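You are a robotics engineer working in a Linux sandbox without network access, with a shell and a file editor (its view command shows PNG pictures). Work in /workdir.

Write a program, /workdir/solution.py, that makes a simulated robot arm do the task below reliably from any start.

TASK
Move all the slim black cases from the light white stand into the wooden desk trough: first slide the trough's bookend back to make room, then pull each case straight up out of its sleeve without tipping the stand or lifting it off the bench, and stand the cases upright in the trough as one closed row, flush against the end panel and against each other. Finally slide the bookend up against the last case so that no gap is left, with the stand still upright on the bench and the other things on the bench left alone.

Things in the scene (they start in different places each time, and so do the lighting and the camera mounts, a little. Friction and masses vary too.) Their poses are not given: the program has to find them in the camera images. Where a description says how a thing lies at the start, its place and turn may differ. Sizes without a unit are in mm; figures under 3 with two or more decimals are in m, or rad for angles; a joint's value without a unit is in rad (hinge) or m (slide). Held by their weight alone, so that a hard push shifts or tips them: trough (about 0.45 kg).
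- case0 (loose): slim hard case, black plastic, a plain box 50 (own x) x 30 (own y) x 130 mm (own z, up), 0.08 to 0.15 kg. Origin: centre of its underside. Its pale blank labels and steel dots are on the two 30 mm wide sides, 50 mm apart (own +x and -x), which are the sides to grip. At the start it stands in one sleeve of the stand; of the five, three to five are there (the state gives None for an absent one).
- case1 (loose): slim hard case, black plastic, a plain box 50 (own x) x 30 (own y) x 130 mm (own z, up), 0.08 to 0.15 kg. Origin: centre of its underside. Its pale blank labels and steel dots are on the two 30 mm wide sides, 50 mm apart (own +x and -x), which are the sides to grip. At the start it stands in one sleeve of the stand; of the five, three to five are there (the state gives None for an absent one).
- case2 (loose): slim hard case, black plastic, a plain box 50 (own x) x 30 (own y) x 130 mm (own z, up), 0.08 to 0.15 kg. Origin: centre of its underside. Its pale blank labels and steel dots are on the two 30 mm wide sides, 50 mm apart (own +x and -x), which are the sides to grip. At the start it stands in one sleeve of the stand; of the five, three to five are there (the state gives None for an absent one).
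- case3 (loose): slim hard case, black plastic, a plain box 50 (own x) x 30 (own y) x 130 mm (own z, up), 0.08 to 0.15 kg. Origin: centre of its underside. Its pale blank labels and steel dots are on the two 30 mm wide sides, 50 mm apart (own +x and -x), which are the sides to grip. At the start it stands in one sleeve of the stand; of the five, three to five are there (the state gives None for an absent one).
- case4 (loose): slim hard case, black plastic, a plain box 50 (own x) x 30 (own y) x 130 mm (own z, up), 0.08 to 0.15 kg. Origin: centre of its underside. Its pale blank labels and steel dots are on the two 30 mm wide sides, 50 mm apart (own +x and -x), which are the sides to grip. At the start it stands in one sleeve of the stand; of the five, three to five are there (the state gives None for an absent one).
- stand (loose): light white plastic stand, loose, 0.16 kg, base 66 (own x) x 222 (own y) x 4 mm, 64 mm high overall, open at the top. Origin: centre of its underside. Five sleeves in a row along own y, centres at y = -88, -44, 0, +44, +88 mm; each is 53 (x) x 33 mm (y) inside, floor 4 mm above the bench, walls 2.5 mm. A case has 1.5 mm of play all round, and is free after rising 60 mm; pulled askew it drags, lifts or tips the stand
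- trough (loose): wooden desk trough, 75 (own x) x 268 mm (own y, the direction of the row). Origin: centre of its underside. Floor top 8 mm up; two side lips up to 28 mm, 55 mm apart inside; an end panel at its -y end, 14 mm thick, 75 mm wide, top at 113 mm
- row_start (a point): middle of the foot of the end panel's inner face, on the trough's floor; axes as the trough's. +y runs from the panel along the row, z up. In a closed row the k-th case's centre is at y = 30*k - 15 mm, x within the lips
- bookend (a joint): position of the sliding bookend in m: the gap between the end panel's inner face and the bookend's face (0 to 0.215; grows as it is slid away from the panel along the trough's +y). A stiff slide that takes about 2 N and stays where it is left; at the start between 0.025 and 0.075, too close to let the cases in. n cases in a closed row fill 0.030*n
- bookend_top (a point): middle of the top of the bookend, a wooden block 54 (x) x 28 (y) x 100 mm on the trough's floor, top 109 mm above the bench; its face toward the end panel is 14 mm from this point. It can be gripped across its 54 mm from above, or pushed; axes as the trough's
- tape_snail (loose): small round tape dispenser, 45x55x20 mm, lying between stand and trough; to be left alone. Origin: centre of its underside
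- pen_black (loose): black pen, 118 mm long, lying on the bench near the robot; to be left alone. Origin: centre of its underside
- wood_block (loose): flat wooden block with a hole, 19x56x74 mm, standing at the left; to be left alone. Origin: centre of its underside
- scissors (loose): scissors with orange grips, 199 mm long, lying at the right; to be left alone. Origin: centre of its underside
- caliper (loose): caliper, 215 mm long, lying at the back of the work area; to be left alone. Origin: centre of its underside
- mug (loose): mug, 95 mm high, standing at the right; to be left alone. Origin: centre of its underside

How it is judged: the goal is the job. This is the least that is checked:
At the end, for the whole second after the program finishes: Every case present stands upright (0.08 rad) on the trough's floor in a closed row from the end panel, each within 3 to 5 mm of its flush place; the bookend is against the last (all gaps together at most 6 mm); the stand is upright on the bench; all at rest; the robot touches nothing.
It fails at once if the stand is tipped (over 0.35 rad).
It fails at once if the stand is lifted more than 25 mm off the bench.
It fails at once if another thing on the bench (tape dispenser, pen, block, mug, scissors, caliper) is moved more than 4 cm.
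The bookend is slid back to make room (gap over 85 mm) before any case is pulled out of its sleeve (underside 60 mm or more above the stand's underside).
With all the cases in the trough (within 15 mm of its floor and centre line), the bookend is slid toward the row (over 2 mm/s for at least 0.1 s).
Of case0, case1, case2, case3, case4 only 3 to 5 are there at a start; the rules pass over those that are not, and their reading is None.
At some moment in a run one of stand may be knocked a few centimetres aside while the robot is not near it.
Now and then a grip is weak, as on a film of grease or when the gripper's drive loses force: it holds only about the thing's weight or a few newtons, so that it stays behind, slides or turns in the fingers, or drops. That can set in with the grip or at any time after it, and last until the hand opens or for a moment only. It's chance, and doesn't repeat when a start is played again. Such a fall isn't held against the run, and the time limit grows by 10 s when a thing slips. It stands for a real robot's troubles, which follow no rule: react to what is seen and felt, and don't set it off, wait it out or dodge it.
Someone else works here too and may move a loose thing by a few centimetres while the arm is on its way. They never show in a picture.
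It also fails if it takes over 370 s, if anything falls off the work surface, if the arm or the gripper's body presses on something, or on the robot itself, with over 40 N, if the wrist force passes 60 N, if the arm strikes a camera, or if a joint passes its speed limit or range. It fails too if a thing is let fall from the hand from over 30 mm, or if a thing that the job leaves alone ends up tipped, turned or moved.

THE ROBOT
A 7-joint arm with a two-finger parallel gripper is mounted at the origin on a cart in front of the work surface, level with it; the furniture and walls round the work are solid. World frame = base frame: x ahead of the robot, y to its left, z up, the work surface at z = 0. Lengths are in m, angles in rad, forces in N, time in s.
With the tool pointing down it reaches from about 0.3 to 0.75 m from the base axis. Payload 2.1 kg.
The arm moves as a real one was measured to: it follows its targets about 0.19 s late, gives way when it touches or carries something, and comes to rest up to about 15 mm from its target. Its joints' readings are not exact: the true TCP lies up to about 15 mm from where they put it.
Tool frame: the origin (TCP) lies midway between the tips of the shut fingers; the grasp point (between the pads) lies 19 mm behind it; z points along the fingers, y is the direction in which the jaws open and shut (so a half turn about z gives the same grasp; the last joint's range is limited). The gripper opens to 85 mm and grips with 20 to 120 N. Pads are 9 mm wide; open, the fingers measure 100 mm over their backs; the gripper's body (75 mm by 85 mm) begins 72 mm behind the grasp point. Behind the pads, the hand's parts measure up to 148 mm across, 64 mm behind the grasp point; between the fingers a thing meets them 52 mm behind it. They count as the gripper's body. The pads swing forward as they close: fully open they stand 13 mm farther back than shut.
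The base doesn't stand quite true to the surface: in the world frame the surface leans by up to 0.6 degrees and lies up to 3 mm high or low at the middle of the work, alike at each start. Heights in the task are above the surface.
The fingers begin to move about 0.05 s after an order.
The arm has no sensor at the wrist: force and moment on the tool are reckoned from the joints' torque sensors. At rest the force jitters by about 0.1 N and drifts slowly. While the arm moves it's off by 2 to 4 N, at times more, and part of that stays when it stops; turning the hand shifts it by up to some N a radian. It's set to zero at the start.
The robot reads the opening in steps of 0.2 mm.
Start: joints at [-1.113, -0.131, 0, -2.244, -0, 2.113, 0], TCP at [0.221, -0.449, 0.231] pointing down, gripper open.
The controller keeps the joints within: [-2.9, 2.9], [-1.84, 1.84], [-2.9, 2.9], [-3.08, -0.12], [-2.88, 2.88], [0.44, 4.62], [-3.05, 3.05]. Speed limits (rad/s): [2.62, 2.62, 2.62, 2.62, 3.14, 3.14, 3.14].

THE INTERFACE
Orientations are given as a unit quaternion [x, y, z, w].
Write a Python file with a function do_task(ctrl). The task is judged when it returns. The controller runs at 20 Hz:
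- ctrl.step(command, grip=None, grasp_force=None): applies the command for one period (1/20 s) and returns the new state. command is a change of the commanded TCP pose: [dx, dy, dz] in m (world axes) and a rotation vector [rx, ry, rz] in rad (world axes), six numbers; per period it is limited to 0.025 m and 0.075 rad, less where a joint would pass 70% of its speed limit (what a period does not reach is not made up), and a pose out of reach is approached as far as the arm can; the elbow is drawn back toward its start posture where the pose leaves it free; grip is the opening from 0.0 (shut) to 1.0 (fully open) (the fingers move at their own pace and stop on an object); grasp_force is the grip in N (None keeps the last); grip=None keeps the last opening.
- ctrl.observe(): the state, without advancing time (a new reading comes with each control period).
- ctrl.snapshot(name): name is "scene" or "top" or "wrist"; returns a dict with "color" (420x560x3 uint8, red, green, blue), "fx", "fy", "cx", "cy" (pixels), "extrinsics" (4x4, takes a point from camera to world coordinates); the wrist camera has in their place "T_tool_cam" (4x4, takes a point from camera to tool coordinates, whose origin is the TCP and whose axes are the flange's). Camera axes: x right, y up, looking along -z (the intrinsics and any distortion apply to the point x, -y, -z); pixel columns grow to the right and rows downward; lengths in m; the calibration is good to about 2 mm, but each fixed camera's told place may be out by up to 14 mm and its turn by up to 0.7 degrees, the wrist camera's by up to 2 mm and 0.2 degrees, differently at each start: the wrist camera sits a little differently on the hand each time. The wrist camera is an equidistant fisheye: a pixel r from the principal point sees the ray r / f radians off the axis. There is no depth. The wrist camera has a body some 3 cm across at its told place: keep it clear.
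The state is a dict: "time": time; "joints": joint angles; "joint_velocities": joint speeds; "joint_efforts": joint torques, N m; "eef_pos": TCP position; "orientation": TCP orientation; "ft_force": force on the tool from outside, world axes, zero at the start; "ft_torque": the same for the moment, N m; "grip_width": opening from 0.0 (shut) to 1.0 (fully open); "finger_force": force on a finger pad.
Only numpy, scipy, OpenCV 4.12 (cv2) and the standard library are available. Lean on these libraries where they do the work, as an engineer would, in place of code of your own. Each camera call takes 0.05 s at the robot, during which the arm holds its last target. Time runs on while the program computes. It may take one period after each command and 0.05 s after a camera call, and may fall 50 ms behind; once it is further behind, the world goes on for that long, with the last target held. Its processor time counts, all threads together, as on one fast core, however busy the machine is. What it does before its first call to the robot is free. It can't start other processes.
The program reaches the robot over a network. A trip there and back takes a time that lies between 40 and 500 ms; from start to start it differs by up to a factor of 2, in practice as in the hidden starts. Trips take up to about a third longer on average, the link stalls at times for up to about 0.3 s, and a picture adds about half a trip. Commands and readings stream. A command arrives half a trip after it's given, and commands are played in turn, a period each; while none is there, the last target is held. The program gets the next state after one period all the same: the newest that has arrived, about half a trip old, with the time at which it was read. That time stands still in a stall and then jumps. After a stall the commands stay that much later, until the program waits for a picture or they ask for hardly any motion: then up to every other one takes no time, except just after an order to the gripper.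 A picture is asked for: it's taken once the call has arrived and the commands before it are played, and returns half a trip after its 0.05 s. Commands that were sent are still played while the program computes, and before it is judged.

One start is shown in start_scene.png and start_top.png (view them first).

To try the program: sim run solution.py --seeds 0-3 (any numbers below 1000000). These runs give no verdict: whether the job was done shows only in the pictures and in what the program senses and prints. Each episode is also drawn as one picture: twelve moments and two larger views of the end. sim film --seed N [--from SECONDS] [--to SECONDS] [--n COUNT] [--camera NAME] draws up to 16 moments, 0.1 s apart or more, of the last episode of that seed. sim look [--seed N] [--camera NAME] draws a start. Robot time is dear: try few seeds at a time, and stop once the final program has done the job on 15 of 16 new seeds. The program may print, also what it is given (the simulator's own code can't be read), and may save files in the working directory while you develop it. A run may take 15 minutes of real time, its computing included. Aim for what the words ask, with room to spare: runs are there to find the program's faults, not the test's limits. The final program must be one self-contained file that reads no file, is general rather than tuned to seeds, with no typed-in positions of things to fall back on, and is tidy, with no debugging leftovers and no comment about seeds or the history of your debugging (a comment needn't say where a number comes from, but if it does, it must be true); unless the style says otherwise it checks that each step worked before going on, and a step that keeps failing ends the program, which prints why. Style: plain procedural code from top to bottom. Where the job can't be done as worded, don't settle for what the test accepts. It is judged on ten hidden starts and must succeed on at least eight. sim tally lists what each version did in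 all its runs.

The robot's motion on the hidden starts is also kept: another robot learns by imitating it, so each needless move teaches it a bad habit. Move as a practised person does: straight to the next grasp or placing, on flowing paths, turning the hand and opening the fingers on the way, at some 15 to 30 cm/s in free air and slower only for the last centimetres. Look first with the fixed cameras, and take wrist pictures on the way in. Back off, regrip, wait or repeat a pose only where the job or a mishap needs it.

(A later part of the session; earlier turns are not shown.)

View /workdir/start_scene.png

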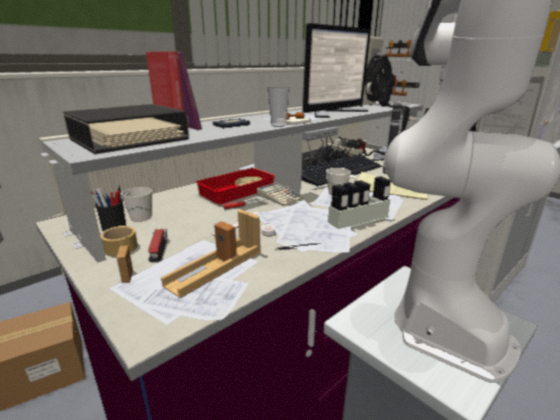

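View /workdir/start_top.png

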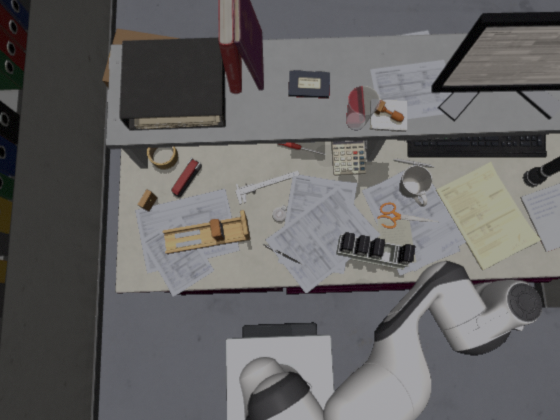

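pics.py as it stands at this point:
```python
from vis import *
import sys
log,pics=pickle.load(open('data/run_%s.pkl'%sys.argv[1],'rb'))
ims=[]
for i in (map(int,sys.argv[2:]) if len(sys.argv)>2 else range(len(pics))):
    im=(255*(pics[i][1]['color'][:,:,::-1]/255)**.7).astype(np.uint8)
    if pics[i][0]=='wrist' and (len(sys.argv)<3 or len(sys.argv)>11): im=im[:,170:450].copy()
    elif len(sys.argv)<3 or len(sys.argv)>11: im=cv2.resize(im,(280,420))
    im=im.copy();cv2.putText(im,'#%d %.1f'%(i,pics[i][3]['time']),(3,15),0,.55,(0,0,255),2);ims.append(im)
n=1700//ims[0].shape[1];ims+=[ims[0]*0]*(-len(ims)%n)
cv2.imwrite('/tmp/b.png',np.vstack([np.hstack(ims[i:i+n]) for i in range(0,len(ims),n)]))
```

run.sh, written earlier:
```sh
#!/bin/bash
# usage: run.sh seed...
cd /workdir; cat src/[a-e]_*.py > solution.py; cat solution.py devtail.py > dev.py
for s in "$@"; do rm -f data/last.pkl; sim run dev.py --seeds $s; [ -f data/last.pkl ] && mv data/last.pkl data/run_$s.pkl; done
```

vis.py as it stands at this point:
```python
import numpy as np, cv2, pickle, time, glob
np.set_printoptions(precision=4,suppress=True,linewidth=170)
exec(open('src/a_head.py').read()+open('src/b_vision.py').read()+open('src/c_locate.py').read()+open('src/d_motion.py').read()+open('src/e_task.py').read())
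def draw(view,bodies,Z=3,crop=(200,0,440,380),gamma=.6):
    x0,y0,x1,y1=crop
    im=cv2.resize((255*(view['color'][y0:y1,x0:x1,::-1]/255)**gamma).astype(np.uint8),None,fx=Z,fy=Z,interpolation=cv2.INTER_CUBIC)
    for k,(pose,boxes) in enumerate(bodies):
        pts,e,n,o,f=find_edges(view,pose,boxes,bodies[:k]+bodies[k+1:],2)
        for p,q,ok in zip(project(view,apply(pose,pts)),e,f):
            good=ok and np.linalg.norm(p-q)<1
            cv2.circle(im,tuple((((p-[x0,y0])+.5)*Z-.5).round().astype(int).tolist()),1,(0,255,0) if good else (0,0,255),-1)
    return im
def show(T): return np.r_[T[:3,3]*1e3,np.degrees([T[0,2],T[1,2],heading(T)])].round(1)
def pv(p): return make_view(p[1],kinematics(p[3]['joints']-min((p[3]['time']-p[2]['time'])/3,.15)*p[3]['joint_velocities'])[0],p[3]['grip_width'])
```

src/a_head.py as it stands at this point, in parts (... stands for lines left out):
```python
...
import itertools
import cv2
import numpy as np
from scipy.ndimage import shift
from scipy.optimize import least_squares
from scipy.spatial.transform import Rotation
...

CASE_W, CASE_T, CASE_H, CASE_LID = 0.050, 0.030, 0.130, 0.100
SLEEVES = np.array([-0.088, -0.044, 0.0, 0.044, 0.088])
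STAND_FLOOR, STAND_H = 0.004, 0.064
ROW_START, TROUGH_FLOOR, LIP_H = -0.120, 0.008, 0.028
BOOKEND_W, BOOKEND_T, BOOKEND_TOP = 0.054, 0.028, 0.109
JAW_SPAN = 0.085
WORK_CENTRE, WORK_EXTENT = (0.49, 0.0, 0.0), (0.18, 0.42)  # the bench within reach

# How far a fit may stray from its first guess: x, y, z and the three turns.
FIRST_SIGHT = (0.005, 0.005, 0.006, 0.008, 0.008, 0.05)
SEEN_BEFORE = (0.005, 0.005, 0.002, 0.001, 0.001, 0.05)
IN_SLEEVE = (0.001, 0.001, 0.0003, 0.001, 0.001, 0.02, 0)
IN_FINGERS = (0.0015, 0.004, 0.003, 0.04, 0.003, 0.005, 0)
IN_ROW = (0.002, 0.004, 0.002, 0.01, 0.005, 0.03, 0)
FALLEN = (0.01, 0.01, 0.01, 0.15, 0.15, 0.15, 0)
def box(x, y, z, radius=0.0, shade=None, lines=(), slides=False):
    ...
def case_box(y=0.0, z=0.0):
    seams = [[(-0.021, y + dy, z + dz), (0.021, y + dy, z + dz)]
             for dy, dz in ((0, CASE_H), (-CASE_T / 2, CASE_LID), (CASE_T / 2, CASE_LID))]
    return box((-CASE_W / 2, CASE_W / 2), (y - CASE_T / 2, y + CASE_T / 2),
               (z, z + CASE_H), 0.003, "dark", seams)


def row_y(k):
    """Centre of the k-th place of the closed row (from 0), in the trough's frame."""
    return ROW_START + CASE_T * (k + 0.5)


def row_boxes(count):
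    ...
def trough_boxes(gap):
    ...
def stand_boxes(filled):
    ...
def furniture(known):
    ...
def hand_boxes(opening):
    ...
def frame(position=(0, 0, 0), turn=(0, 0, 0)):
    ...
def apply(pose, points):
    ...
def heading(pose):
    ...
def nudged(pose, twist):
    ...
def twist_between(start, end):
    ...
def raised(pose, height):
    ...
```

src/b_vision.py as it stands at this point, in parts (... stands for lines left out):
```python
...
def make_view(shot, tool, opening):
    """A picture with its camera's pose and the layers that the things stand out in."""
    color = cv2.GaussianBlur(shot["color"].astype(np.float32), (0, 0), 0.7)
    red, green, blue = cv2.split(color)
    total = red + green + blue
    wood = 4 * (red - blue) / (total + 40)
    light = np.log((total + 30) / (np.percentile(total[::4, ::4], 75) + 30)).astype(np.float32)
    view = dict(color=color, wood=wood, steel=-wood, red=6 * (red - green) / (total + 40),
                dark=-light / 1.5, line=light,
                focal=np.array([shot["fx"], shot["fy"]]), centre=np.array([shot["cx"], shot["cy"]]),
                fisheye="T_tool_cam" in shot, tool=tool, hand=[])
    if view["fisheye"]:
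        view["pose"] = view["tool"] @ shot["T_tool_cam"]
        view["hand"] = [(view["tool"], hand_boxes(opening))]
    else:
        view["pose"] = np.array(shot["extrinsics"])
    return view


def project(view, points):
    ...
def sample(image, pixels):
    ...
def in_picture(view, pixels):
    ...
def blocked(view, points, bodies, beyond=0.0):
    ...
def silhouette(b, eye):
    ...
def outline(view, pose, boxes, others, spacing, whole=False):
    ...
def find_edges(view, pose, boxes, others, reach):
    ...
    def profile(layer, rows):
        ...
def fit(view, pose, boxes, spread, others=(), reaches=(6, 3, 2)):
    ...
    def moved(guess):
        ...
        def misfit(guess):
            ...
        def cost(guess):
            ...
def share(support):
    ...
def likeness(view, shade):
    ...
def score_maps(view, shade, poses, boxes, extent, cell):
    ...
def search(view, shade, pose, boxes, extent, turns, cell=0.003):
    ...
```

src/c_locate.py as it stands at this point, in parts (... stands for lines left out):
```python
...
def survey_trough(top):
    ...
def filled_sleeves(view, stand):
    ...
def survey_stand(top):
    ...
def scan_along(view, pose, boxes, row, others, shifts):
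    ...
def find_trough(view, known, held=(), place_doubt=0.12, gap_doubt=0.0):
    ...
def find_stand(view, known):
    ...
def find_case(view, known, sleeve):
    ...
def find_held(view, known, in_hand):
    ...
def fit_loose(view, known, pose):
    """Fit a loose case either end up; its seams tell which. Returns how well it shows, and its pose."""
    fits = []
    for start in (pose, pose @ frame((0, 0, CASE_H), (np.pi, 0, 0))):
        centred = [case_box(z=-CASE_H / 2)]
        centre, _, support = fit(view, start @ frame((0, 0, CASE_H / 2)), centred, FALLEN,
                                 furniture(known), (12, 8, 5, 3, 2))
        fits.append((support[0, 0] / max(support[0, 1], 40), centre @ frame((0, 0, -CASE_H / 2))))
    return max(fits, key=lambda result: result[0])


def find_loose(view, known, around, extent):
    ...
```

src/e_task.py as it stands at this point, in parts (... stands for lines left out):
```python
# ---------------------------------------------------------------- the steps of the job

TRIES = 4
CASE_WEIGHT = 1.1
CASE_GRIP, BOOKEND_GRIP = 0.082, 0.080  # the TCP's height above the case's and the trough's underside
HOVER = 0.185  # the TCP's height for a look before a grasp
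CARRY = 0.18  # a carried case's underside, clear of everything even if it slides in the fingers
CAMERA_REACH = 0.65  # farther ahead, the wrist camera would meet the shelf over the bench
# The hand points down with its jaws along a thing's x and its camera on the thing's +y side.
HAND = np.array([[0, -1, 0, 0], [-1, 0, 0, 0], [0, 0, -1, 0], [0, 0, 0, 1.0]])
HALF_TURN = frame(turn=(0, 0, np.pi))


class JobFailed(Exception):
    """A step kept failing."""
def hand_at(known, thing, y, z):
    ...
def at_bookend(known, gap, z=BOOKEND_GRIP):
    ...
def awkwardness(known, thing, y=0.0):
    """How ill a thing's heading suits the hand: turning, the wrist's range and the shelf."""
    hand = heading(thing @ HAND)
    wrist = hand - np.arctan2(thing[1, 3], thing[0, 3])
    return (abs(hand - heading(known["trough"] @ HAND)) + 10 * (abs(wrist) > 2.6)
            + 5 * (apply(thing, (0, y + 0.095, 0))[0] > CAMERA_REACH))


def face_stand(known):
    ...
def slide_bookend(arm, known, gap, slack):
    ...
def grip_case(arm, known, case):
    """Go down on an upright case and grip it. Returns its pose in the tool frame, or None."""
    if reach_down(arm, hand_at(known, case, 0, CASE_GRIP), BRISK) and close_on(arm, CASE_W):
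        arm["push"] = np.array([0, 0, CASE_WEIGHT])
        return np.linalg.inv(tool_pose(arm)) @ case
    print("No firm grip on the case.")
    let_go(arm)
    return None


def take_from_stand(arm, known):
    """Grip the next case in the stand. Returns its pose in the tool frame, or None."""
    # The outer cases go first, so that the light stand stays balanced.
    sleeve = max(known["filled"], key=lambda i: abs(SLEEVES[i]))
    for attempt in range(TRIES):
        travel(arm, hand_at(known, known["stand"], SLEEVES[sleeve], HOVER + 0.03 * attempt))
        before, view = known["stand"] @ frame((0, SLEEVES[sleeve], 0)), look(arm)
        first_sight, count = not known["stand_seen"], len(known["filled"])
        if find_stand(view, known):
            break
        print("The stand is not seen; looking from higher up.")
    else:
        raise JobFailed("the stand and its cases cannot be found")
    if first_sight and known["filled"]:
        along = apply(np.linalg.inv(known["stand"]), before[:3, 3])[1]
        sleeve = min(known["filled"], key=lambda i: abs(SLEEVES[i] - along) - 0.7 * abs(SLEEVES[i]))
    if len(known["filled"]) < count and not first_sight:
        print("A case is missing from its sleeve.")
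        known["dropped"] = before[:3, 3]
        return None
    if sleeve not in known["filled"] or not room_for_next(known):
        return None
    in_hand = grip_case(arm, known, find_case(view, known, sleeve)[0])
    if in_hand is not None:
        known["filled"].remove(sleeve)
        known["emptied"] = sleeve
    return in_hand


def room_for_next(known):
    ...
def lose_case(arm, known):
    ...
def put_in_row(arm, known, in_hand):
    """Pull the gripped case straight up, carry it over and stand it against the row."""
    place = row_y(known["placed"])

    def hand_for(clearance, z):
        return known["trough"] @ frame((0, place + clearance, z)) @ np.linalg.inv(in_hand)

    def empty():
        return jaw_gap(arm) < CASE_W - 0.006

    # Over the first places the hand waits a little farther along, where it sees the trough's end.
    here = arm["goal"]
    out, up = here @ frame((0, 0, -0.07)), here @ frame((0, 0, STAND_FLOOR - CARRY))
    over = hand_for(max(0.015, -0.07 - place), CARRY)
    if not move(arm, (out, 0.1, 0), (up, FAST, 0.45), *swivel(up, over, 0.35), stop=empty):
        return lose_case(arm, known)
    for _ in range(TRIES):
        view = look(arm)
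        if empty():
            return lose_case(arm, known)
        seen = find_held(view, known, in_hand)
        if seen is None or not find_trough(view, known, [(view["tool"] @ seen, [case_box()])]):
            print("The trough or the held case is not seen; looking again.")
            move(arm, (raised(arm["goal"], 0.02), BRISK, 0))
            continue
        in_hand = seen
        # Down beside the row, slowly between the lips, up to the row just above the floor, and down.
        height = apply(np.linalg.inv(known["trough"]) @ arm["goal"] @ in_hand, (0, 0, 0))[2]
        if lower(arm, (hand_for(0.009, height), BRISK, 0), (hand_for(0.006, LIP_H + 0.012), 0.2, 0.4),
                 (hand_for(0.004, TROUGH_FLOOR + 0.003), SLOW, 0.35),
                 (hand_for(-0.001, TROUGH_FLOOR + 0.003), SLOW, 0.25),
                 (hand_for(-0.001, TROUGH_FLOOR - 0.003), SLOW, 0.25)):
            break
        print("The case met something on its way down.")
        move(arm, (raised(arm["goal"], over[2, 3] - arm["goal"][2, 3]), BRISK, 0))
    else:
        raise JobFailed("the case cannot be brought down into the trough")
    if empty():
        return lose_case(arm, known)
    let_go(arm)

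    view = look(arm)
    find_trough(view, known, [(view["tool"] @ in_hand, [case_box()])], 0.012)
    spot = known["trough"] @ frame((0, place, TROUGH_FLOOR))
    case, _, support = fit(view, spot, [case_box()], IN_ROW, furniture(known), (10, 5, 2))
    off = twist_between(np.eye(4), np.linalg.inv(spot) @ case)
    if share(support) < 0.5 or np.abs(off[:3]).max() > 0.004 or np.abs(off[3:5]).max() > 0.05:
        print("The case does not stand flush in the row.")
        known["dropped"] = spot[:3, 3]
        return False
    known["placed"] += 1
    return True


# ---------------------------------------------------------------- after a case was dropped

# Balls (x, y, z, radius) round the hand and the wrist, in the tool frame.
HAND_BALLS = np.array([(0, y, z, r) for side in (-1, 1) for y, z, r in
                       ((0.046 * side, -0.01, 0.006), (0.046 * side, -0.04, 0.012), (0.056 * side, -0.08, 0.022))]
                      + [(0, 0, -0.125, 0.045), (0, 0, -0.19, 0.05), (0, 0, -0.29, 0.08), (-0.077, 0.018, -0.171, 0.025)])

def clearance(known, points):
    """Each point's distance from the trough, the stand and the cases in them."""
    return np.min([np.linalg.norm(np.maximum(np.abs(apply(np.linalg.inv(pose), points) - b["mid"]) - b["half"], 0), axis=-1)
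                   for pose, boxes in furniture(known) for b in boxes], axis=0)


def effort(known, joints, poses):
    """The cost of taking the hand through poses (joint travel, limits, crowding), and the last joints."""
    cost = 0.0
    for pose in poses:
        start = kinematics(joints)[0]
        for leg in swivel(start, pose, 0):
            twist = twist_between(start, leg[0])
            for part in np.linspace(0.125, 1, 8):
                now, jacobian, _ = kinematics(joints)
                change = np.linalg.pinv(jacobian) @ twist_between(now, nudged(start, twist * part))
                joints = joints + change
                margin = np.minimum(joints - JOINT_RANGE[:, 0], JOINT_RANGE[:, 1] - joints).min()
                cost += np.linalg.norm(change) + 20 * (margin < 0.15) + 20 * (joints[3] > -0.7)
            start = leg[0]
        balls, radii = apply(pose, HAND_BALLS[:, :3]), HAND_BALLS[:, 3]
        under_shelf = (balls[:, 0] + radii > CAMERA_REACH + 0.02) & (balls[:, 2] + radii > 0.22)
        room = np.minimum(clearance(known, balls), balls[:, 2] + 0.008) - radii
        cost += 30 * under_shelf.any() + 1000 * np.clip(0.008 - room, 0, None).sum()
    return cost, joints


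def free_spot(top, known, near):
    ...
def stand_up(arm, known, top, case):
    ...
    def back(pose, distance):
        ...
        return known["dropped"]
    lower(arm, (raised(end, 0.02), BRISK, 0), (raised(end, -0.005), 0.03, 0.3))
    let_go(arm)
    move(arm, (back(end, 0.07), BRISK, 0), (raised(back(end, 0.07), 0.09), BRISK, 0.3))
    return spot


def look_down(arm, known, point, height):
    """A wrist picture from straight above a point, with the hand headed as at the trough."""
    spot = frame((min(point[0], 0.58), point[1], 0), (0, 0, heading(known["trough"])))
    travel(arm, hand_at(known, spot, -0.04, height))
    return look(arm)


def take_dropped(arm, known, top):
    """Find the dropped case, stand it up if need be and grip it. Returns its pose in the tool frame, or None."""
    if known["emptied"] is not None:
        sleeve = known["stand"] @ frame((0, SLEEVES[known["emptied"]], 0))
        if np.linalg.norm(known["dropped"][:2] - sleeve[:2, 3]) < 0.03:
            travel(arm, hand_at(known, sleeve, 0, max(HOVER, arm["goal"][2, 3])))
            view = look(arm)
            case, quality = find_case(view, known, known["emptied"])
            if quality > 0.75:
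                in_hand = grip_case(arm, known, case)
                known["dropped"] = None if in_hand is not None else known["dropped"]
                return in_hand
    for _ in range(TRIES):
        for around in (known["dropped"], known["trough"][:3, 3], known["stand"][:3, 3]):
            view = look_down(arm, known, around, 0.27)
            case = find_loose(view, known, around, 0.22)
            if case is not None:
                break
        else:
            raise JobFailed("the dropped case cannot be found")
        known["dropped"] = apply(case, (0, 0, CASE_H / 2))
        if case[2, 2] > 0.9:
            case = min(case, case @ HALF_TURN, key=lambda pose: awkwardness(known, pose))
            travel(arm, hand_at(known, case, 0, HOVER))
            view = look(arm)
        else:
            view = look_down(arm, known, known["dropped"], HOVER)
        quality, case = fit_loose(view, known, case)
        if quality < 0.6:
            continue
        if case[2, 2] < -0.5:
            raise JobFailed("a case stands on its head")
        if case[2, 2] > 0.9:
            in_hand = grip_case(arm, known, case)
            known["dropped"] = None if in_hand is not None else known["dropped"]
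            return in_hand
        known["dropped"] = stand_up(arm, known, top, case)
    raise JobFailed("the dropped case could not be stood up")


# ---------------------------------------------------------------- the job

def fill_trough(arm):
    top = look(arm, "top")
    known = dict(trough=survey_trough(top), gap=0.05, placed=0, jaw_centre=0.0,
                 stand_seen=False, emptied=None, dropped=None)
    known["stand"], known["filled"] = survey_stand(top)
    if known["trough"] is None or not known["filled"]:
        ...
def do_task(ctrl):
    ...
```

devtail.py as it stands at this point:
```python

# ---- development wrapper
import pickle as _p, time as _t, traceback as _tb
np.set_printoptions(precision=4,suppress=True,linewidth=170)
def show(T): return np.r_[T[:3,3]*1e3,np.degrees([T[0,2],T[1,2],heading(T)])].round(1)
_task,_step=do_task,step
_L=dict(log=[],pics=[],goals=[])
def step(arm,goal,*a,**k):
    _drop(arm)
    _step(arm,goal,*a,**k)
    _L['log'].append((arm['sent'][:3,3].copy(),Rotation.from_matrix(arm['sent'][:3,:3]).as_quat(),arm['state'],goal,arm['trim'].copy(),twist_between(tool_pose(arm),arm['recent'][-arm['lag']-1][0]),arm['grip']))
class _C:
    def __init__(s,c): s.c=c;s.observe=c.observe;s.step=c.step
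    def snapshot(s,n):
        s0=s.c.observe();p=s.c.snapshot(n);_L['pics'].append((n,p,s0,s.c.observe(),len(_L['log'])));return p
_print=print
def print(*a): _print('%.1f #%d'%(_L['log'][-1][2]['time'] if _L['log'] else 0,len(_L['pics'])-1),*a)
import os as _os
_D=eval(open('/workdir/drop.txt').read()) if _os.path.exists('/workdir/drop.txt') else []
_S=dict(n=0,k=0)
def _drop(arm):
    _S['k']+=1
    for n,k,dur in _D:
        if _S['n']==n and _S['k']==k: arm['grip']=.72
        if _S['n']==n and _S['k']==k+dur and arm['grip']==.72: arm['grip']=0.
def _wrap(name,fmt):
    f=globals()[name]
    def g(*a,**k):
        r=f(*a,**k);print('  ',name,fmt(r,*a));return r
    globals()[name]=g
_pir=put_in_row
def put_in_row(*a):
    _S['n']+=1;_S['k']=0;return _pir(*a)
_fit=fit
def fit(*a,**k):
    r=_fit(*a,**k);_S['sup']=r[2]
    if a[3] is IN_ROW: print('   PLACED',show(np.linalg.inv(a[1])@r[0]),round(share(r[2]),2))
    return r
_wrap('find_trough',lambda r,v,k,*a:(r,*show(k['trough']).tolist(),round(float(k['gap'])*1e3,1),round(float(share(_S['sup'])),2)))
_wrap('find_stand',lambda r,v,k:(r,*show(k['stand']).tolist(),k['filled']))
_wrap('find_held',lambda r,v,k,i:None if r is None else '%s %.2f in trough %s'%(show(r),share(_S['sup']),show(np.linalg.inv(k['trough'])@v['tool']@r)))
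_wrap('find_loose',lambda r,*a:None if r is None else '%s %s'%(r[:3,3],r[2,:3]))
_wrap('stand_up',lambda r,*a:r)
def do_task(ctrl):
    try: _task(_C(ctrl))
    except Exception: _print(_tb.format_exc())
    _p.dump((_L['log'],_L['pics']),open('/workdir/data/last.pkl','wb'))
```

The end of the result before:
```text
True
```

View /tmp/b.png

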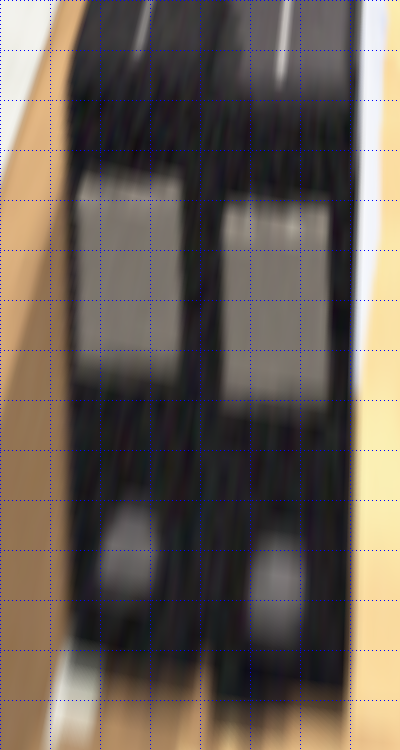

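```bash
cd /workdir; python3 - <<'E'
s=open('src/a_head.py').read()
s=s.replace('''def row_y(''','''def labelled_case():
    """A case about its centre, with the pale labels on its narrow sides."""
    return [case_box(z=-CASE_H / 2)] + [box((x - 1e-4, x + 1e-4), (-0.0105, 0.0105), (0.004, 0.045), 0.0, "pale")
                                        for x in (-CASE_W / 2, CASE_W / 2)]


def row_y(''')
s=s.replace("  # the bench within reach\n","  # the bench within reach\nSHELF_X = 0.675  # the shelf over the back of the bench begins here\n")
open('src/a_head.py','w').write(s)
s=open('src/b_vision.py').read()
s=s.replace("dark=-light / 1.5, line=light,","dark=-light / 1.5, pale=light / 1.5, line=light,")
open('src/b_vision.py','w').write(s)
s=open('src/c_locate.py').read()
s=s.replace('''        centred = [case_box(z=-CASE_H / 2)]
''','').replace("centred, FALLEN","labelled_case(), FALLEN").replace("its seams tell which","its seams and labels tell which")
s=s.replace("        fits.append((support[0, 0] / max(support[0, 1], 40), centre","        matched, visible = support.sum(0)\n        fits.append((matched / max(visible, 40), centre")
open('src/c_locate.py','w').write(s)
s=open('src/e_task.py').read()
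s=s.replace("CAMERA_REACH = 0.65  # farther ahead, the wrist camera would meet the shelf over the bench\n","").replace("> CAMERA_REACH))","> SHELF_X - 0.025))").replace("(0, 0, -0.29, 0.08)","(0, 0, -0.29, 0.055)")
a=s.index('def effort(');b=s.index('def look_down')
s=s[:a]+'''def clutter(top, points):
    """How uneven the bench looked within about 25 mm of each point; a plain bench gives 0."""
    if "clutter" not in top:
        disc = cv2.getStructuringElement(cv2.MORPH_ELLIPSE, (17, 17))
        top["clutter"] = cv2.morphologyEx(top["color"], cv2.MORPH_GRADIENT, disc).max(2) / np.median(top["color"])
    return sample(top["clutter"], project(top, points * [1, 1, 0]))


def free_spot(top, known, near, radius):
    """A plain patch of bench, close to a point and well away from the trough and the stand."""
    x, y = np.meshgrid(np.arange(0.39, 0.56, 0.01), np.arange(-0.34, 0.35, 0.01))
    spots = np.c_[x.ravel(), y.ravel(), np.zeros(x.size)]
    ring = np.array([(r * np.cos(a), r * np.sin(a), 0) for r in (radius / 3, radius) for a in np.arange(10) * np.pi / 5])
    cost = (2 * clutter(top, spots[:, None] + ring).max(1) + 0.5 * np.linalg.norm(spots[:, :2] - near[:2], axis=1)
            + 10 * np.clip(0.12 - clearance(known, spots), 0, None))
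    return spots[cost.argmin()]


def effort(known, top, joints, poses):
    """The cost of taking the hand through poses (joint travel, limits, crowding), and the last joints."""
    cost = 0.0
    for pose in poses:
        start = kinematics(joints)[0]
        for end, _, _ in swivel(start, pose, 0):
            twist = twist_between(start, end)
            for part in np.arange(1, 7) / 6:
                now, jacobian, _ = kinematics(joints)
                change = np.linalg.pinv(jacobian) @ twist_between(now, nudged(start, twist * part))
                joints, cost = joints + change, cost + np.linalg.norm(change)
                margin = np.minimum(joints - JOINT_RANGE[:, 0], JOINT_RANGE[:, 1] - joints).min()
                if margin < 0.15 or joints[3] > -0.8:
                    return np.inf, joints
            start = end
        balls, radii = apply(pose, HAND_BALLS[:, :3]), HAND_BALLS[:, 3]
        room = np.minimum.reduce([clearance(known, balls), balls[:, 2] + 0.008, SHELF_X + 0.008 - balls[:, 0]]) - radii
        low = (balls[:, 2] - radii < 0.1) & (radii > 0.02)
        cost += 1000 * np.clip(0.008 - room, 0, None).sum()
        cost += 10 * np.clip(clutter(top, balls[None])[0] - 0.3, 0, 0.5)[low].sum()
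    return cost, joints


def back(pose, distance):
    return pose @ frame((0, 0, -distance))


def plan_turn(known, top, joints, case, hands, ends):
    """The cheapest way to bring a case to one of `ends` with one of `hands`, given as (penalty, pose)."""
    best = (np.inf, None, None)
    for penalty, hand in hands:
        reach, gripping = effort(known, top, joints, [back(case @ hand, 0.11), case @ hand, raised(case @ hand, 0.17)])
        for extra, end in ends:
            if reach + penalty + extra < best[0]:
                cost = reach + penalty + extra + effort(known, top, gripping, [raised(end @ hand, 0.15), end @ hand])[0]
                best = min(best, (cost, case @ hand, end @ hand), key=lambda plan: plan[0])
    return best


def stand_up(arm, known, top, case):
    """Take a fallen case with a slanted hand and stand it on the bench. Returns where it is now.

    If it lies where a slanted hand does not fit, it is laid down in a better place instead.
    """
    # Give the case axes with x level, to grip across, and y upward.
    width, depth = CASE_W, CASE_T
    if abs(case[2, 0]) > abs(case[2, 1]):
        case, width, depth = case @ frame(turn=(0, 0, np.pi / 2)), CASE_T, CASE_W
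    if case[2, 1] < 0:
        case = case @ HALF_TURN
    lean, turns = np.arccos(case[2, 2]), np.arange(8) * np.pi / 4

    def hands(lean, slants, along):
        return [(3 * (0.8 - slant) + 200 * (0.021 - inset),
                 frame((0, depth / 2 - inset, along), (-max(lean - slant, 0), 0, 0)) @ HAND @ side)
                for slant in slants for inset in (0.021, 0.009) for side in (np.eye(4), HALF_TURN)]

    spot = free_spot(top, known, case[:3, 3], 0.02)
    ends = [(0, frame(spot, (0, 0, turn))) for turn in turns]
    plan = plan_turn(known, top, arm["joints"], case, hands(lean, (0.8, 0.5), CASE_H - 0.035), ends)
    if plan[0] > 14:
        bed, ends = free_spot(top, known, case[:3, 3], 0.055), []
        for turn in turns:
            flat = frame(bed + [0, 0, depth / 2], (0, 0, turn)) @ frame((0, CASE_H / 2, 0), (np.pi / 2, 0, 0))
            slanted = flat @ hands(np.pi / 2, (0.8,), CASE_H - 0.035)[0][1]
            ends.append((effort(known, top, arm["joints"], [slanted])[0], flat))
        laying = plan_turn(known, top, arm["joints"], case, hands(lean, (0.0,), CASE_H / 2), ends)
        if laying[0] < plan[0]:
            plan, spot = laying, bed
    cost, grasp, end = plan
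    if cost > 45:
        raise JobFailed("a fallen case lies where the hand cannot take it")

    arm["grip"] = (width + 0.02) / JAW_SPAN
    ready = back(grasp, 0.11)
    move(arm, *swivel(arm["goal"], raised(ready, max(0.17 - ready[2, 3], 0)), 0), (ready, BRISK, 0.3))
    if not (lower(arm, (back(grasp, 0.03), BRISK, 0), (grasp, SLOW, 0.3)) and close_on(arm, width)):
        let_go(arm)
        move(arm, (ready, BRISK, 0), (raised(ready, 0.1), BRISK, 0.3))
        return case[:3, 3]
    arm["push"], up = np.array([0, 0, CASE_WEIGHT]), raised(grasp, 0.17)
    if not move(arm, (up, 0.2, 0), *swivel(up, raised(end, 0.15), 0.4), stop=lambda: jaw_gap(arm) < width - 0.006):
        lose_case(arm, known)
        return known["dropped"]
    lower(arm, (raised(end, 0.02), BRISK, 0), (raised(end, -0.005), 0.03, 0.3))
    let_go(arm)
    clear = back(end, 0.07)
    move(arm, (clear, BRISK, 0), (raised(clear, HOVER + 0.02 - clear[2, 3]), BRISK, 0.3))
    return spot


'''+s[b:]
s=s.replace("    for _ in range(TRIES):\n        for around","    for _ in range(TRIES + 2):\n        for around")
open('src/e_task.py','w').write(s)
s=open('devtail.py').read()
s=s.replace("_wrap('stand_up'","_wrap('plan_turn',lambda r,*a:r[0] if r[1] is None else '%.1f grasp %s z %s end %s z %s'%(r[0],r[1][:3,3],r[1][:3,2],r[2][:3,3],r[2][:3,2]))\n_wrap('stand_up'")
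open('devtail.py','w').write(s)
E
echo "[(1,48,3)]" > drop.txt; ./run.sh 8 | grep -v "^1 run"; python3 pics.py 8
```

View /tmp/b.png

```text
seed 8: ran (94.87 s, 3.08 s of it while the program computed)
  peaks (forces smoothed over 0.04 s; joint_speed as a share of its limit): {'wrist_N': 17.81, 'joint_speed': 0.49}; upsets: ['trough was moved 16 mm at 3.4 s', 'stand knocked at 27.4 s']
  printed:
    2.2 #1    find_trough (True, 441.5, -236.4, 1.5, 0.1, 0.3, 13.3, 41.4, 0.98)
    4.4 #1 The bookend is not at its place yet; gripping it again.
    5.5 #2    find_trough (True, 451.1, -223.1, 1.0, 0.1, 0.5, 13.4, 36.9, 0.99)
    9.8 #3    find_trough (True, 451.8, -223.2, 1.9, -0.1, 0.3, 13.7, 140.4, 0.97)
    12.6 #4    find_stand (True, 519.2, 93.5, 0.4, 0.0, -0.0, 61.4, [0, 1, 2])
    17.8 #4 The case has slipped out of the fingers.
    18.9 #5    find_loose [ 0.4366 -0.361   0.0142] [ 0.0033 -0.9999  0.0122]
    21.2 #6    plan_turn 25.2 grasp [ 0.3463 -0.3327  0.0109] z [ 0.6884 -0.2019 -0.6967] end [0.54  0.346 0.095] z [ 0.      0.6911 -0.7228]
    21.2 #6    plan_turn 12.9 grasp [ 0.375  -0.3412  0.0107] z [ 0.0003  0.001  -1.    ] end [0.42  0.31  0.009] z [-0.0055  0.0055 -1.    ]
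    33.9 #6    stand_up [0.42 0.31 0.  ]
    37.6 #7    find_loose [0.3758 0.3546 0.0141] [-0.0098 -0.9999 -0.0036]
    39.7 #8    plan_turn 5.9 grasp [0.4425 0.2877 0.0077] z [-0.3379  0.3401 -0.8776] end [0.5442 0.3358 0.095 ] z [ 0.6226 -0.6226 -0.4741]
    51.7 #8    stand_up [0.54 0.34 0.  ]
    54.1 #9    find_loose [ 0.5393  0.3444 -0.0024] [-0.01    0.0067  0.9999]
    61.8 #11    find_held [ -0.8  -0.4  81.4   0.6  -0.1 -90. ] 1.00 in trough [  2.5 -72.6 183.1  -0.1   0.4   0.2]
    61.8 #11    find_trough (True, 454.4, -222.2, 1.4, -0.1, 0.3, 15.1, 140.4, 0.99)
    64.7 #12    find_trough (True, 454.1, -222.6, 0.8, -0.1, 0.3, 15.0, 140.1, 1.0)
    64.7 #12    PLACED [ 0.3  0.5  0.3  0.  -0.2 -0.1] 0.93
    67.8 #13    find_stand (True, 519.6, 95.0, 0.2, 0.0, -0.0, 61.4, [1, 2])
    72.9 #14    find_held [  0.6  -0.1  79.9   0.   -0.2 -90.1] 1.00 in trough [ -0.6 -62.3 180.7  -0.1  -0.   -0.1]
    72.9 #14    find_trough (True, 454.2, -223.1, 1.9, -0.1, 0.3, 15.1, 140.2, 0.97)
    75.6 #15    find_trough (True, 454.1, -222.0, 0.9, -0.0, 0.3, 15.1, 139.9, 1.0)
    75.6 #15    PLACED [-1.  -0.4  0.3  0.  -0.2 -0.1] 1.0
    78.6 #16    find_stand (True, 520.0, 94.4, -0.3, 0.0, -0.0, 61.5, [2])
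    83.7 #17    find_held [ -0.9  -0.7  79.7  -0.1  -0.1 -90.2] 1.00 in trough [ -1.  -31.4 181.3  -0.2   0.    0.1]
    83.7 #17    find_trough (True, 454.6, -222.3, 0.7, -0.1, 0.3, 15.1, 140.0, 0.99)
    86.4 #18    find_trough (True, 454.0, -222.4, 1.0, -0.0, 0.3, 15.0, 140.0, 1.0)
    86.4 #18    PLACED [ 0.4 -0.4  0.4  0.2 -0.1 -0.1] 1.0
    88.2 #19    find_trough (True, 454.0, -223.5, 1.9, 0.1, 0.4, 15.0, 140.6, 0.99)
    91.5 #20    find_trough (True, 455.6, -224.7, 1.8, -0.0, 0.5, 14.7, 89.9, 0.98)
    93.3 #20 3 cases stand in a closed row; the bookend is at 89.9 mm.
seed 8 drawn, picture: /workdir/pics/film_18_8.png
```

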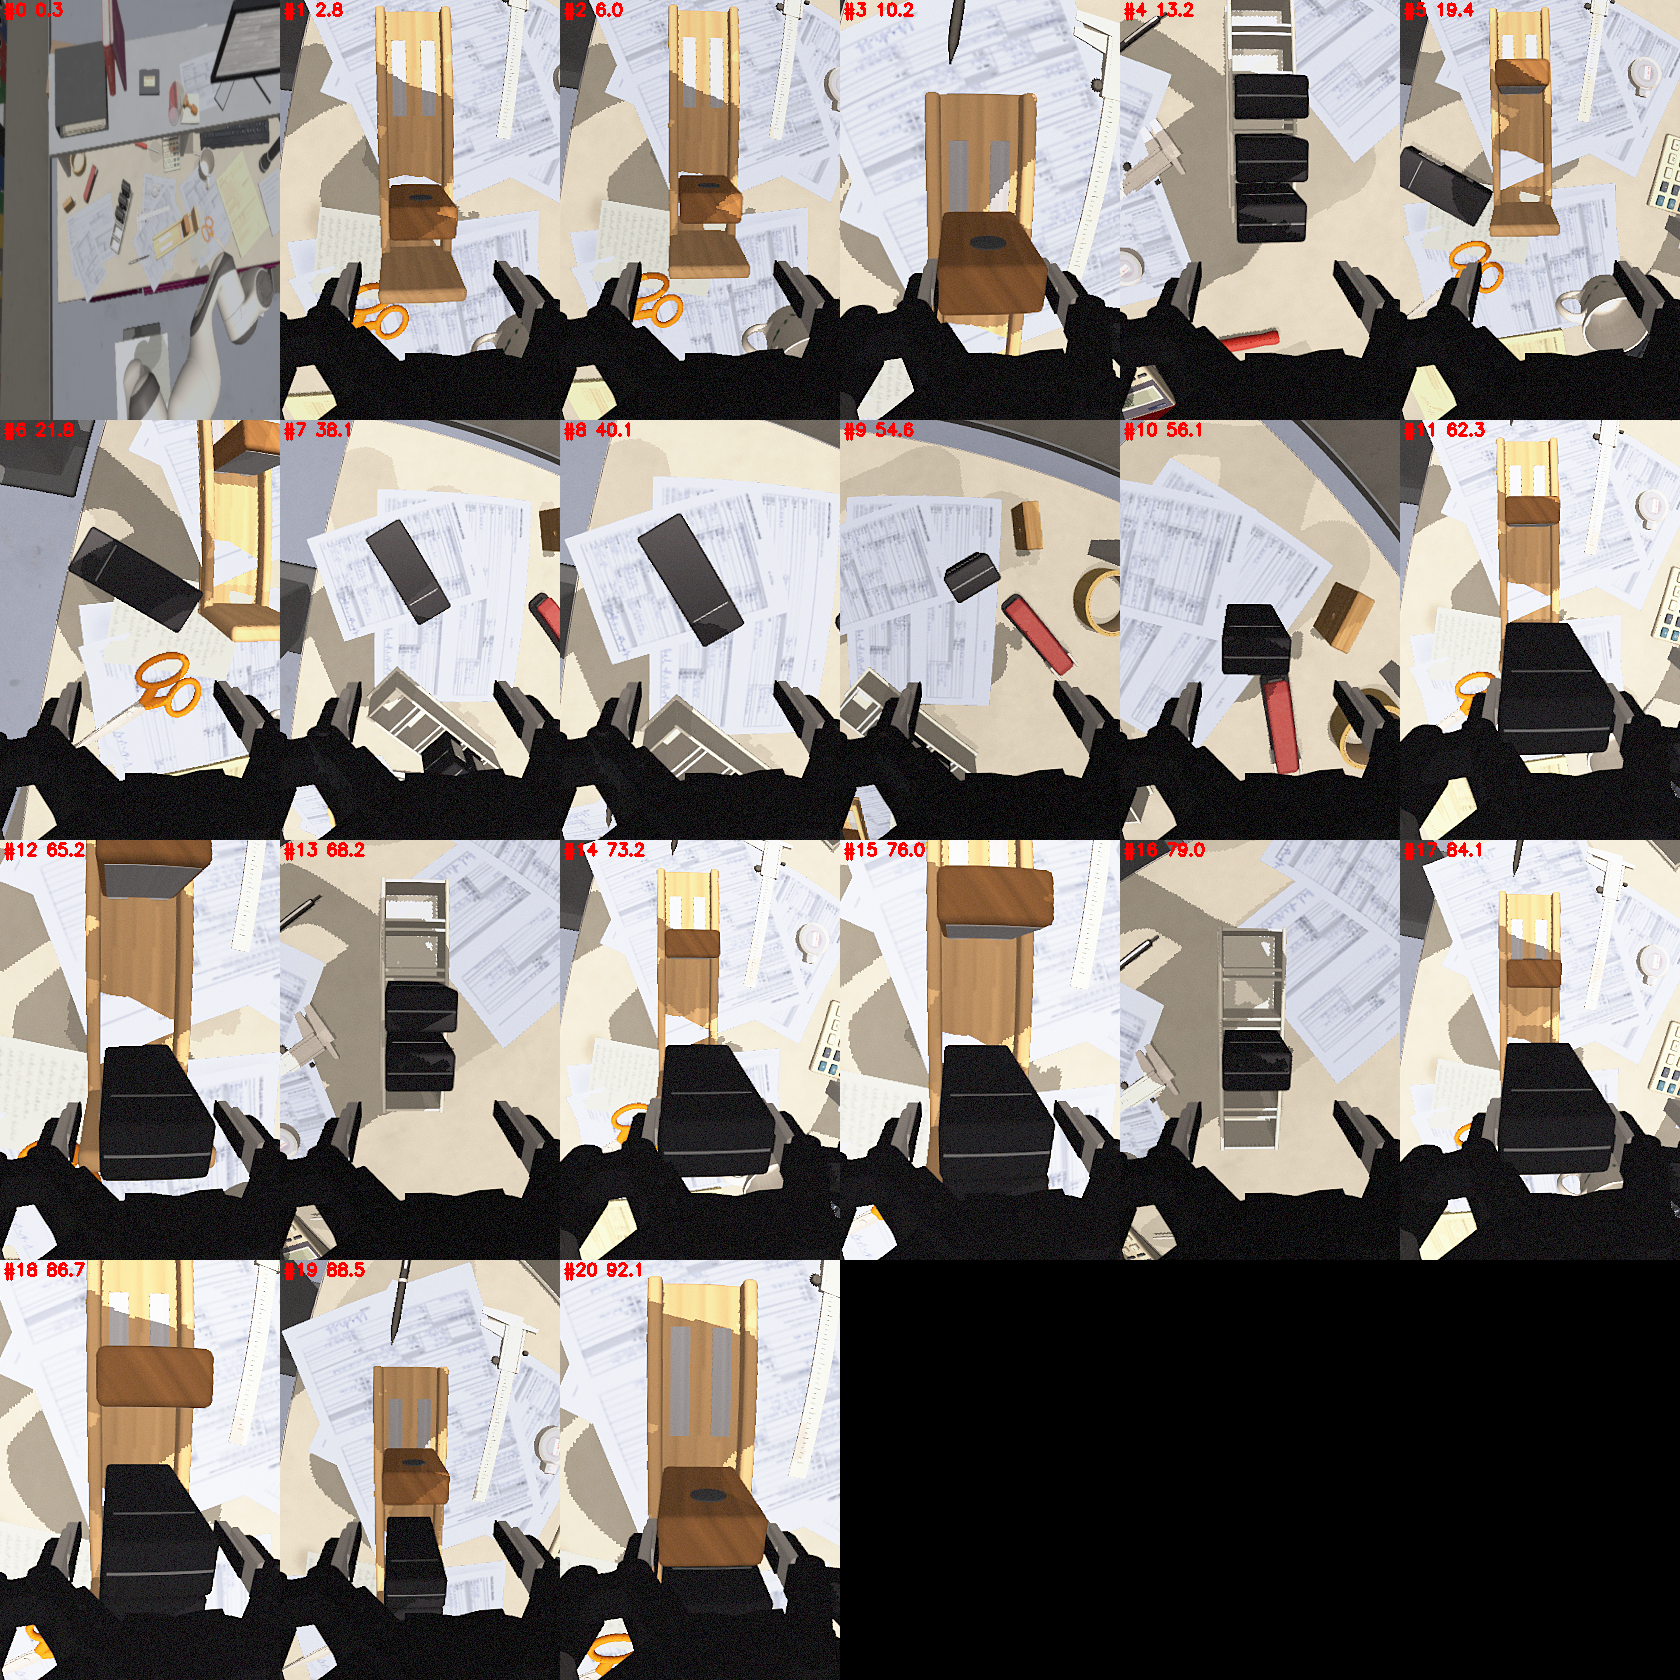

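```bash
cd /workdir; python3 - <<'E'
s=open('src/e_task.py').read()
s=s.replace("stand it on the bench. Returns where it is now.\n\n    If it lies where a slanted hand does not fit, it is laid down in a better place instead.","stand it on the bench.\n\n    If it lies where a slanted hand does not fit, it is laid down in a better place instead.\n    Returns the pose it was left in, or None after a mishap.")
s=s.replace('''        laying = plan_turn(known, top, arm["joints"], case, hands(lean, (0.0,), CASE_H / 2), ends)
        if laying[0] < plan[0]:
            plan, spot = laying, bed
''','''        laying = plan_turn(known, top, arm["joints"], case, hands(lean, (0.0,), CASE_H / 2), ends)
        plan = min(plan, laying, key=lambda option: option[0])
''')
s=s.replace('''def stand_up(arm, known, top, case):''','''def stand_up(arm, known, top, fallen):''').replace("    width, depth = CASE_W, CASE_T\n","    case, width, depth = fallen, CASE_W, CASE_T\n")
s=s.replace("        return case[:3, 3]\n","        return None\n").replace('''        lose_case(arm, known)
        return known["dropped"]''','''        lose_case(arm, known)
        return None''').replace("0.3))\n    return spot\n","0.3))\n    return end @ np.linalg.inv(grasp) @ fallen\n")
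a=s.index('def take_dropped');b=s.index('# ---------------------------------------------------------------- the job\n')
s=s[:a]+'''def hunt(arm, known):
    """Look for the dropped case where it was lost, then round the trough and the stand."""
    if known["emptied"] is not None:
        sleeve = known["stand"] @ frame((0, SLEEVES[known["emptied"]], 0))
        if np.linalg.norm(known["dropped"][:2] - sleeve[:2, 3]) < 0.04:
            travel(arm, hand_at(known, sleeve, 0, max(HOVER, arm["goal"][2, 3])))
            case, quality = find_case(look(arm), known, known["emptied"])
            if quality > 0.75:
                return case, True
    for around in (known["dropped"], known["trough"][:3, 3], known["stand"][:3, 3]):
        view = look_down(arm, known, around, 0.27)
        find_trough(view, known, place_doubt=0.04)
        case = find_loose(view, known, around, 0.22)
        if case is not None:
            return case, False
    raise JobFailed("the dropped case cannot be found")


def take_dropped(arm, known, top):
    """Find the dropped case, stand it up if need be and grip it. Returns its pose in the tool frame, or None."""
    case = None
    for _ in range(2 * TRIES):
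        in_sleeve = False
        if case is None:
            case, in_sleeve = hunt(arm, known)
        known["dropped"] = apply(case, (0, 0, CASE_H / 2))
        if not in_sleeve:
            if case[2, 2] > 0.9:
                case = min(case, case @ HALF_TURN, key=lambda pose: awkwardness(known, pose))
                travel(arm, hand_at(known, case, 0, HOVER))
                view = look(arm)
            else:
                view = look_down(arm, known, known["dropped"], HOVER)
            quality, case = fit_loose(view, known, case)
            if quality < 0.6:
                case = None
                continue
        if case[2, 2] < -0.5:
            raise JobFailed("a case stands on its head")
        if case[2, 2] > 0.9:
            in_hand = grip_case(arm, known, case)
            if in_hand is not None:
                known["dropped"] = None
            return in_hand
        case = stand_up(arm, known, top, case)
    raise JobFailed("the dropped case could not be stood up")


'''+s[b:]
open('src/e_task.py','w').write(s)
E
sed -i "s/_wrap('stand_up',lambda r,\*a:r)/_wrap('stand_up',lambda r,*a:None if r is None else r[:3,3])/" devtail.py
rm drop.txt; ./run.sh 10 11 12 13 14 15 > /tmp/r1.txt; grep -v "find_trough (True\|^1 run\|printed\|drawn" /tmp/r1.txt
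```

```text
seed 10: ran (49.7 s, 0.98 s of it while the program computed)
  peaks (forces smoothed over 0.04 s; joint_speed as a share of its limit): {'wrist_N': 15.33, 'joint_speed': 0.42}
    9.6 #3    find_stand (True, 514.8, 178.0, -1.6, 0.2, 0.3, 111.6, [1, 3, 4])
    15.4 #4    find_held [ -1.    0.2  81.1   0.   -0.1 -90. ] 1.00 in trough [ -1.  -71.7 181.7   0.1  -0.1   0.2]
    18.2 #5    PLACED [-0.7  0.4 -0.  -0.  -0.   0.2] 1.0
    21.6 #6    find_stand (True, 515.0, 177.7, -0.9, 0.2, 0.3, 111.7, [1, 3])
    27.2 #7    find_held [ -0.5   0.2  82.8   0.7  -0.1 -90. ] 0.95 in trough [ -1.1 -62.5 178.9   0.1  -0.5  -0. ]
    30.0 #8    PLACED [-2.   0.1 -0.   0.  -0.1 -0. ] 1.0
    33.5 #9    find_stand (True, 514.9, 178.1, -1.9, 0.2, 0.3, 111.7, [3])
    39.1 #10    find_held [ -0.   -0.   79.6   0.4  -0.  -89.9] 1.00 in trough [ -1.5 -32.2 180.2   0.   -0.4  -0.1]
    41.8 #11    PLACED [-1.4 -0.1  0.1  0.1 -0.1 -0.2] 1.0
    48.0 #13 3 cases stand in a closed row; the bookend is at 89.9 mm.
seed 11: ran (62.88 s, 1.1 s of it while the program computed)
  peaks (forces smoothed over 0.04 s; joint_speed as a share of its limit): {'wrist_N': 16.01, 'joint_speed': 0.48}; upsets: ['stand knocked at 30.2 s']
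    10.0 #3    find_stand (True, 464.5, 120.6, 0.4, 0.1, 0.0, 59.9, [0, 1, 2, 3])
    15.7 #4    find_held [ -1.4  -1.9  81.9  -0.1  -0.  -89.9] 1.00 in trough [  0.  -71.4 180.5   0.1  -0.1  -0.1]
    18.5 #5    PLACED [-0.2 -0.3 -0.5 -0.  -0.1  0.1] 1.0
    22.2 #6    find_stand (True, 464.4, 121.5, -0.4, 0.1, 0.0, 59.9, [0, 1, 2])
    27.8 #7    find_held [  0.5  -1.9  80.7  -0.1  -0.1 -90.1] 1.00 in trough [  0.6 -60.1 181.7  -0.1   0.1   0.3]
    30.6 #8    PLACED [ 1.1  0.8  0.3  0.  -0.   0.3] 0.96
    34.0 #9    find_stand (True, 464.6, 121.1, -0.8, 0.1, 0.0, 59.8, [1, 2])
    39.7 #10    find_held [ -0.8  -2.   80.1  -0.   -0.1 -90. ] 1.00 in trough [ -1.  -29.  184.2  -0.    0.1   0.4]
    42.5 #11    PLACED [-0.1  0.1 -0.2  0.  -0.1  0.2] 1.0
    45.9 #12    find_stand (True, 465.0, 120.7, -1.7, 0.1, 0.0, 59.8, [2])
    51.5 #13    find_held [ -1.   -2.1  79.6  -0.1   0.  -90. ] 1.00 in trough [ -1.   -0.6 181.8   0.1  -0.    0.1]
    54.3 #14    PLACED [ 0.2  0.3  0.2  0.1 -0.1  0.2] 1.0
    61.3 #16 4 cases stand in a closed row; the bookend is at 119.7 mm.
seed 12: ran (83.52 s, 1.25 s of it while the program computed)
  peaks (forces smoothed over 0.04 s; joint_speed as a share of its limit): {'wrist_N': 20.37, 'joint_speed': 0.49}; upsets: ['stand knocked at 11.3 s']
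    12.6 #3    find_stand (True, 573.2, -185.2, 2.2, 0.1, 0.2, 147.5, [0, 1, 2, 3, 4])
    18.8 #4    find_held [ -1.6  -2.4  82.4  -0.    0.6 -89.9] 0.96 in trough [ -1.2 -72.7 177.7   0.1   0.2  -0.3]
    21.5 #5    PLACED [ 0.1  0.4 -0.6 -0.1  0.2 -0. ] 1.0
    25.7 #6    find_stand (True, 560.8, -185.4, 2.9, 0.0, 0.2, 150.6, [1, 2, 3, 4])
    32.2 #7    find_held [ -0.8  -0.9  83.5   0.3  -0.  -90.1] 1.00 in trough [  0.5 -62.5 182.    0.2  -0.2  -0.1]
    35.1 #8    PLACED [-0.8 -0.2  0.  -0.2 -0.  -0. ] 1.0
    39.1 #9    find_stand (True, 561.2, -185.2, 3.0, 0.0, 0.2, 150.8, [1, 2, 3])
    45.7 #10    find_held [  1.6  -1.5  84.   -0.2   0.3 -89.9] 1.00 in trough [ -1.2 -30.7 180.5  -0.    0.1  -0.2]
    48.4 #11    PLACED [-1.5  0.9  0.4 -0.1 -0.   0. ] 1.0
    52.7 #12    find_stand (True, 560.9, -185.0, 1.7, 0.0, 0.2, 150.9, [2, 3])
    59.2 #13    find_held [  0.5  -1.1  81.   -0.3   0.1 -90.1] 1.00 in trough [  0.2  -1.2 180.9   0.2   0.2  -0.2]
    61.9 #14    PLACED [-0.5  0.8 -0.  -0.1  0.  -0. ] 1.0
    66.1 #15    find_stand (True, 561.5, -184.4, 1.2, 0.0, 0.2, 150.9, [2])
    72.5 #16    find_held [ -1.   -1.1  86.1   0.2   0.1 -90.2] 1.00 in trough [  0.3  30.2 179.    0.2  -0.3   0.1]
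    75.3 #17    PLACED [ 0.3  0.2 -0.3 -0.   0.   0. ] 1.0
    82.0 #19 5 cases stand in a closed row; the bookend is at 149.6 mm.
seed 13: ran (50.93 s, 0.92 s of it while the program computed)
  peaks (forces smoothed over 0.04 s; joint_speed as a share of its limit): {'wrist_N': 16.29, 'joint_speed': 0.35}; upsets: ['trough was moved 32 mm at 2.7 s']
    10.1 #3    find_stand (True, 565.0, -204.5, 2.5, -0.0, 0.1, -36.8, [0, 1, 2])
    12.9 #3 The case has slipped out of the fingers.
    19.3 #5    find_held [ -0.5  -2.   80.2  -0.   -0.2 -90. ] 1.00 in trough [ -0.3 -69.9 177.4  -0.2   0.2  -0.1]
    22.0 #6    PLACED [ 0.8  0.8  0.7  0.  -0.   0.1] 1.0
    24.9 #7    find_stand (True, 565.6, -205.5, 2.2, -0.0, 0.1, -37.1, [0, 1])
    30.0 #8    find_held [ -0.2  -2.2  81.6  -0.2  -0.2 -89.9] 1.00 in trough [ -0.1 -61.4 181.3  -0.3   0.4  -0.3]
    32.7 #9    PLACED [0.4 0.5 1.  0.  0.1 0.1] 1.0
    35.4 #10    find_stand (True, 565.8, -205.2, 2.3, -0.0, 0.1, -37.2, [1])
    40.4 #11    find_held [ -0.3  -2.5  83.1  -0.   -0.1 -90. ] 1.00 in trough [  0.1 -31.4 180.   -0.3   0.2  -0.1]
    43.1 #12    PLACED [ 0.4 -0.2  0.4  0.2  0.  -0.1] 1.0
    49.4 #14 3 cases stand in a closed row; the bookend is at 89.8 mm.
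seed 14: ran (73.94 s, 1.25 s of it while the program computed)
  peaks (forces smoothed over 0.04 s; joint_speed as a share of its limit): {'wrist_N': 17.04, 'joint_speed': 0.3}; upsets: ['stand knocked at 21.6 s']
    12.2 #3    find_stand (True, 454.1, -230.5, 1.8, 0.2, 0.1, -44.3, [0, 1, 2, 3, 4])
    17.8 #4    find_held [  1.   -1.9  80.7  -0.2   0.1 -90. ] 1.00 in trough [ -1.2 -70.8 179.6   0.1   0.2   0.3]
    20.6 #5    PLACED [-1.5 -0.2 -0.2 -0.  -0.1 -0. ] 0.99
    23.5 #6    find_stand (True, 454.2, -229.8, 2.0, 0.2, 0.1, -44.3, [1, 2, 3, 4])
    28.7 #7    find_held [  0.3  -1.5  80.9   0.   -0.2 -89.9] 0.99 in trough [  1.  -61.1 181.3  -0.1   0.2   0. ]
    31.4 #8    PLACED [-0.5 -0.1  0.8 -0.1  0.  -0.2] 1.0
    34.7 #9    find_stand (True, 454.0, -230.3, 1.7, 0.2, 0.1, -44.2, [1, 2, 3])
    40.3 #10    find_held [  1.1  -1.9  80.2  -0.2  -0.1 -89.9] 0.99 in trough [  0.4 -30.2 180.3   0.    0.2   0. ]
    43.0 #11    PLACED [-0.9  0.5  0.8  0.  -0.  -0.1] 1.0
    46.1 #12    find_stand (True, 454.1, -230.5, 1.6, 0.2, 0.1, -44.3, [2, 3])
    51.6 #13    find_held [  0.7  -1.8  80.5  -0.   -0.1 -89.9] 1.00 in trough [  0.6  -0.1 180.9  -0.1   0.2  -0.1]
    54.3 #14    PLACED [-1.2  0.2  0.4 -0.  -0.1  0. ] 1.0
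    57.6 #15    find_stand (True, 453.9, -230.8, 1.2, 0.2, 0.1, -44.2, [2])
    63.3 #16    find_held [  0.4  -1.8  79.8  -0.2  -0.1 -90. ] 0.97 in trough [  0.6  30.8 181.2   0.    0.    0.1]
    66.0 #17    PLACED [-0.7  0.3  0.3 -0.  -0.1 -0.2] 1.0
    72.4 #19 5 cases stand in a closed row; the bookend is at 149.7 mm.
seed 15: ran (48.83 s, 0.98 s of it while the program computed)
  peaks (forces smoothed over 0.04 s; joint_speed as a share of its limit): {'wrist_N': 15.75, 'joint_speed': 0.39}; upsets: ['stand knocked at 31.6 s']
    9.9 #3    find_stand (True, 396.3, 236.3, 1.3, 0.2, 0.1, 23.4, [1, 3, 4])
    15.6 #4    find_held [ -1.6   0.7  79.7  -0.2  -0.  -90.1] 0.95 in trough [ -1.5 -69.  179.8   0.2   0.1   0.2]
    18.4 #5    PLACED [-0.8  1.2 -0.5  0.1 -0.2 -0. ] 0.99
    21.3 #6    find_stand (True, 396.5, 236.5, 1.5, 0.2, 0.1, 23.4, [1, 3])
    26.4 #7    find_held [ -0.9   0.8  80.3  -0.3  -0.1 -90. ] 0.95 in trough [ -1.4 -59.3 181.2   0.2   0.1   0.3]
    29.2 #8    PLACED [-1.6  0.7 -0.4  0.1 -0.2 -0. ] 0.99
    32.3 #9    find_stand (True, 381.1, 232.5, 0.4, 0.2, 0.1, 22.3, [3])
    37.7 #10    find_held [ -2.    0.7  80.1  -0.2  -0.  -90.1] 1.00 in trough [ -1.3 -27.5 182.5   0.1   0.1   0.3]
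    40.6 #11    PLACED [-1.7  0.2 -0.3  0.1 -0.1  0.2] 0.99
    47.3 #13 3 cases stand in a closed row; the bookend is at 90.1 mm.
```

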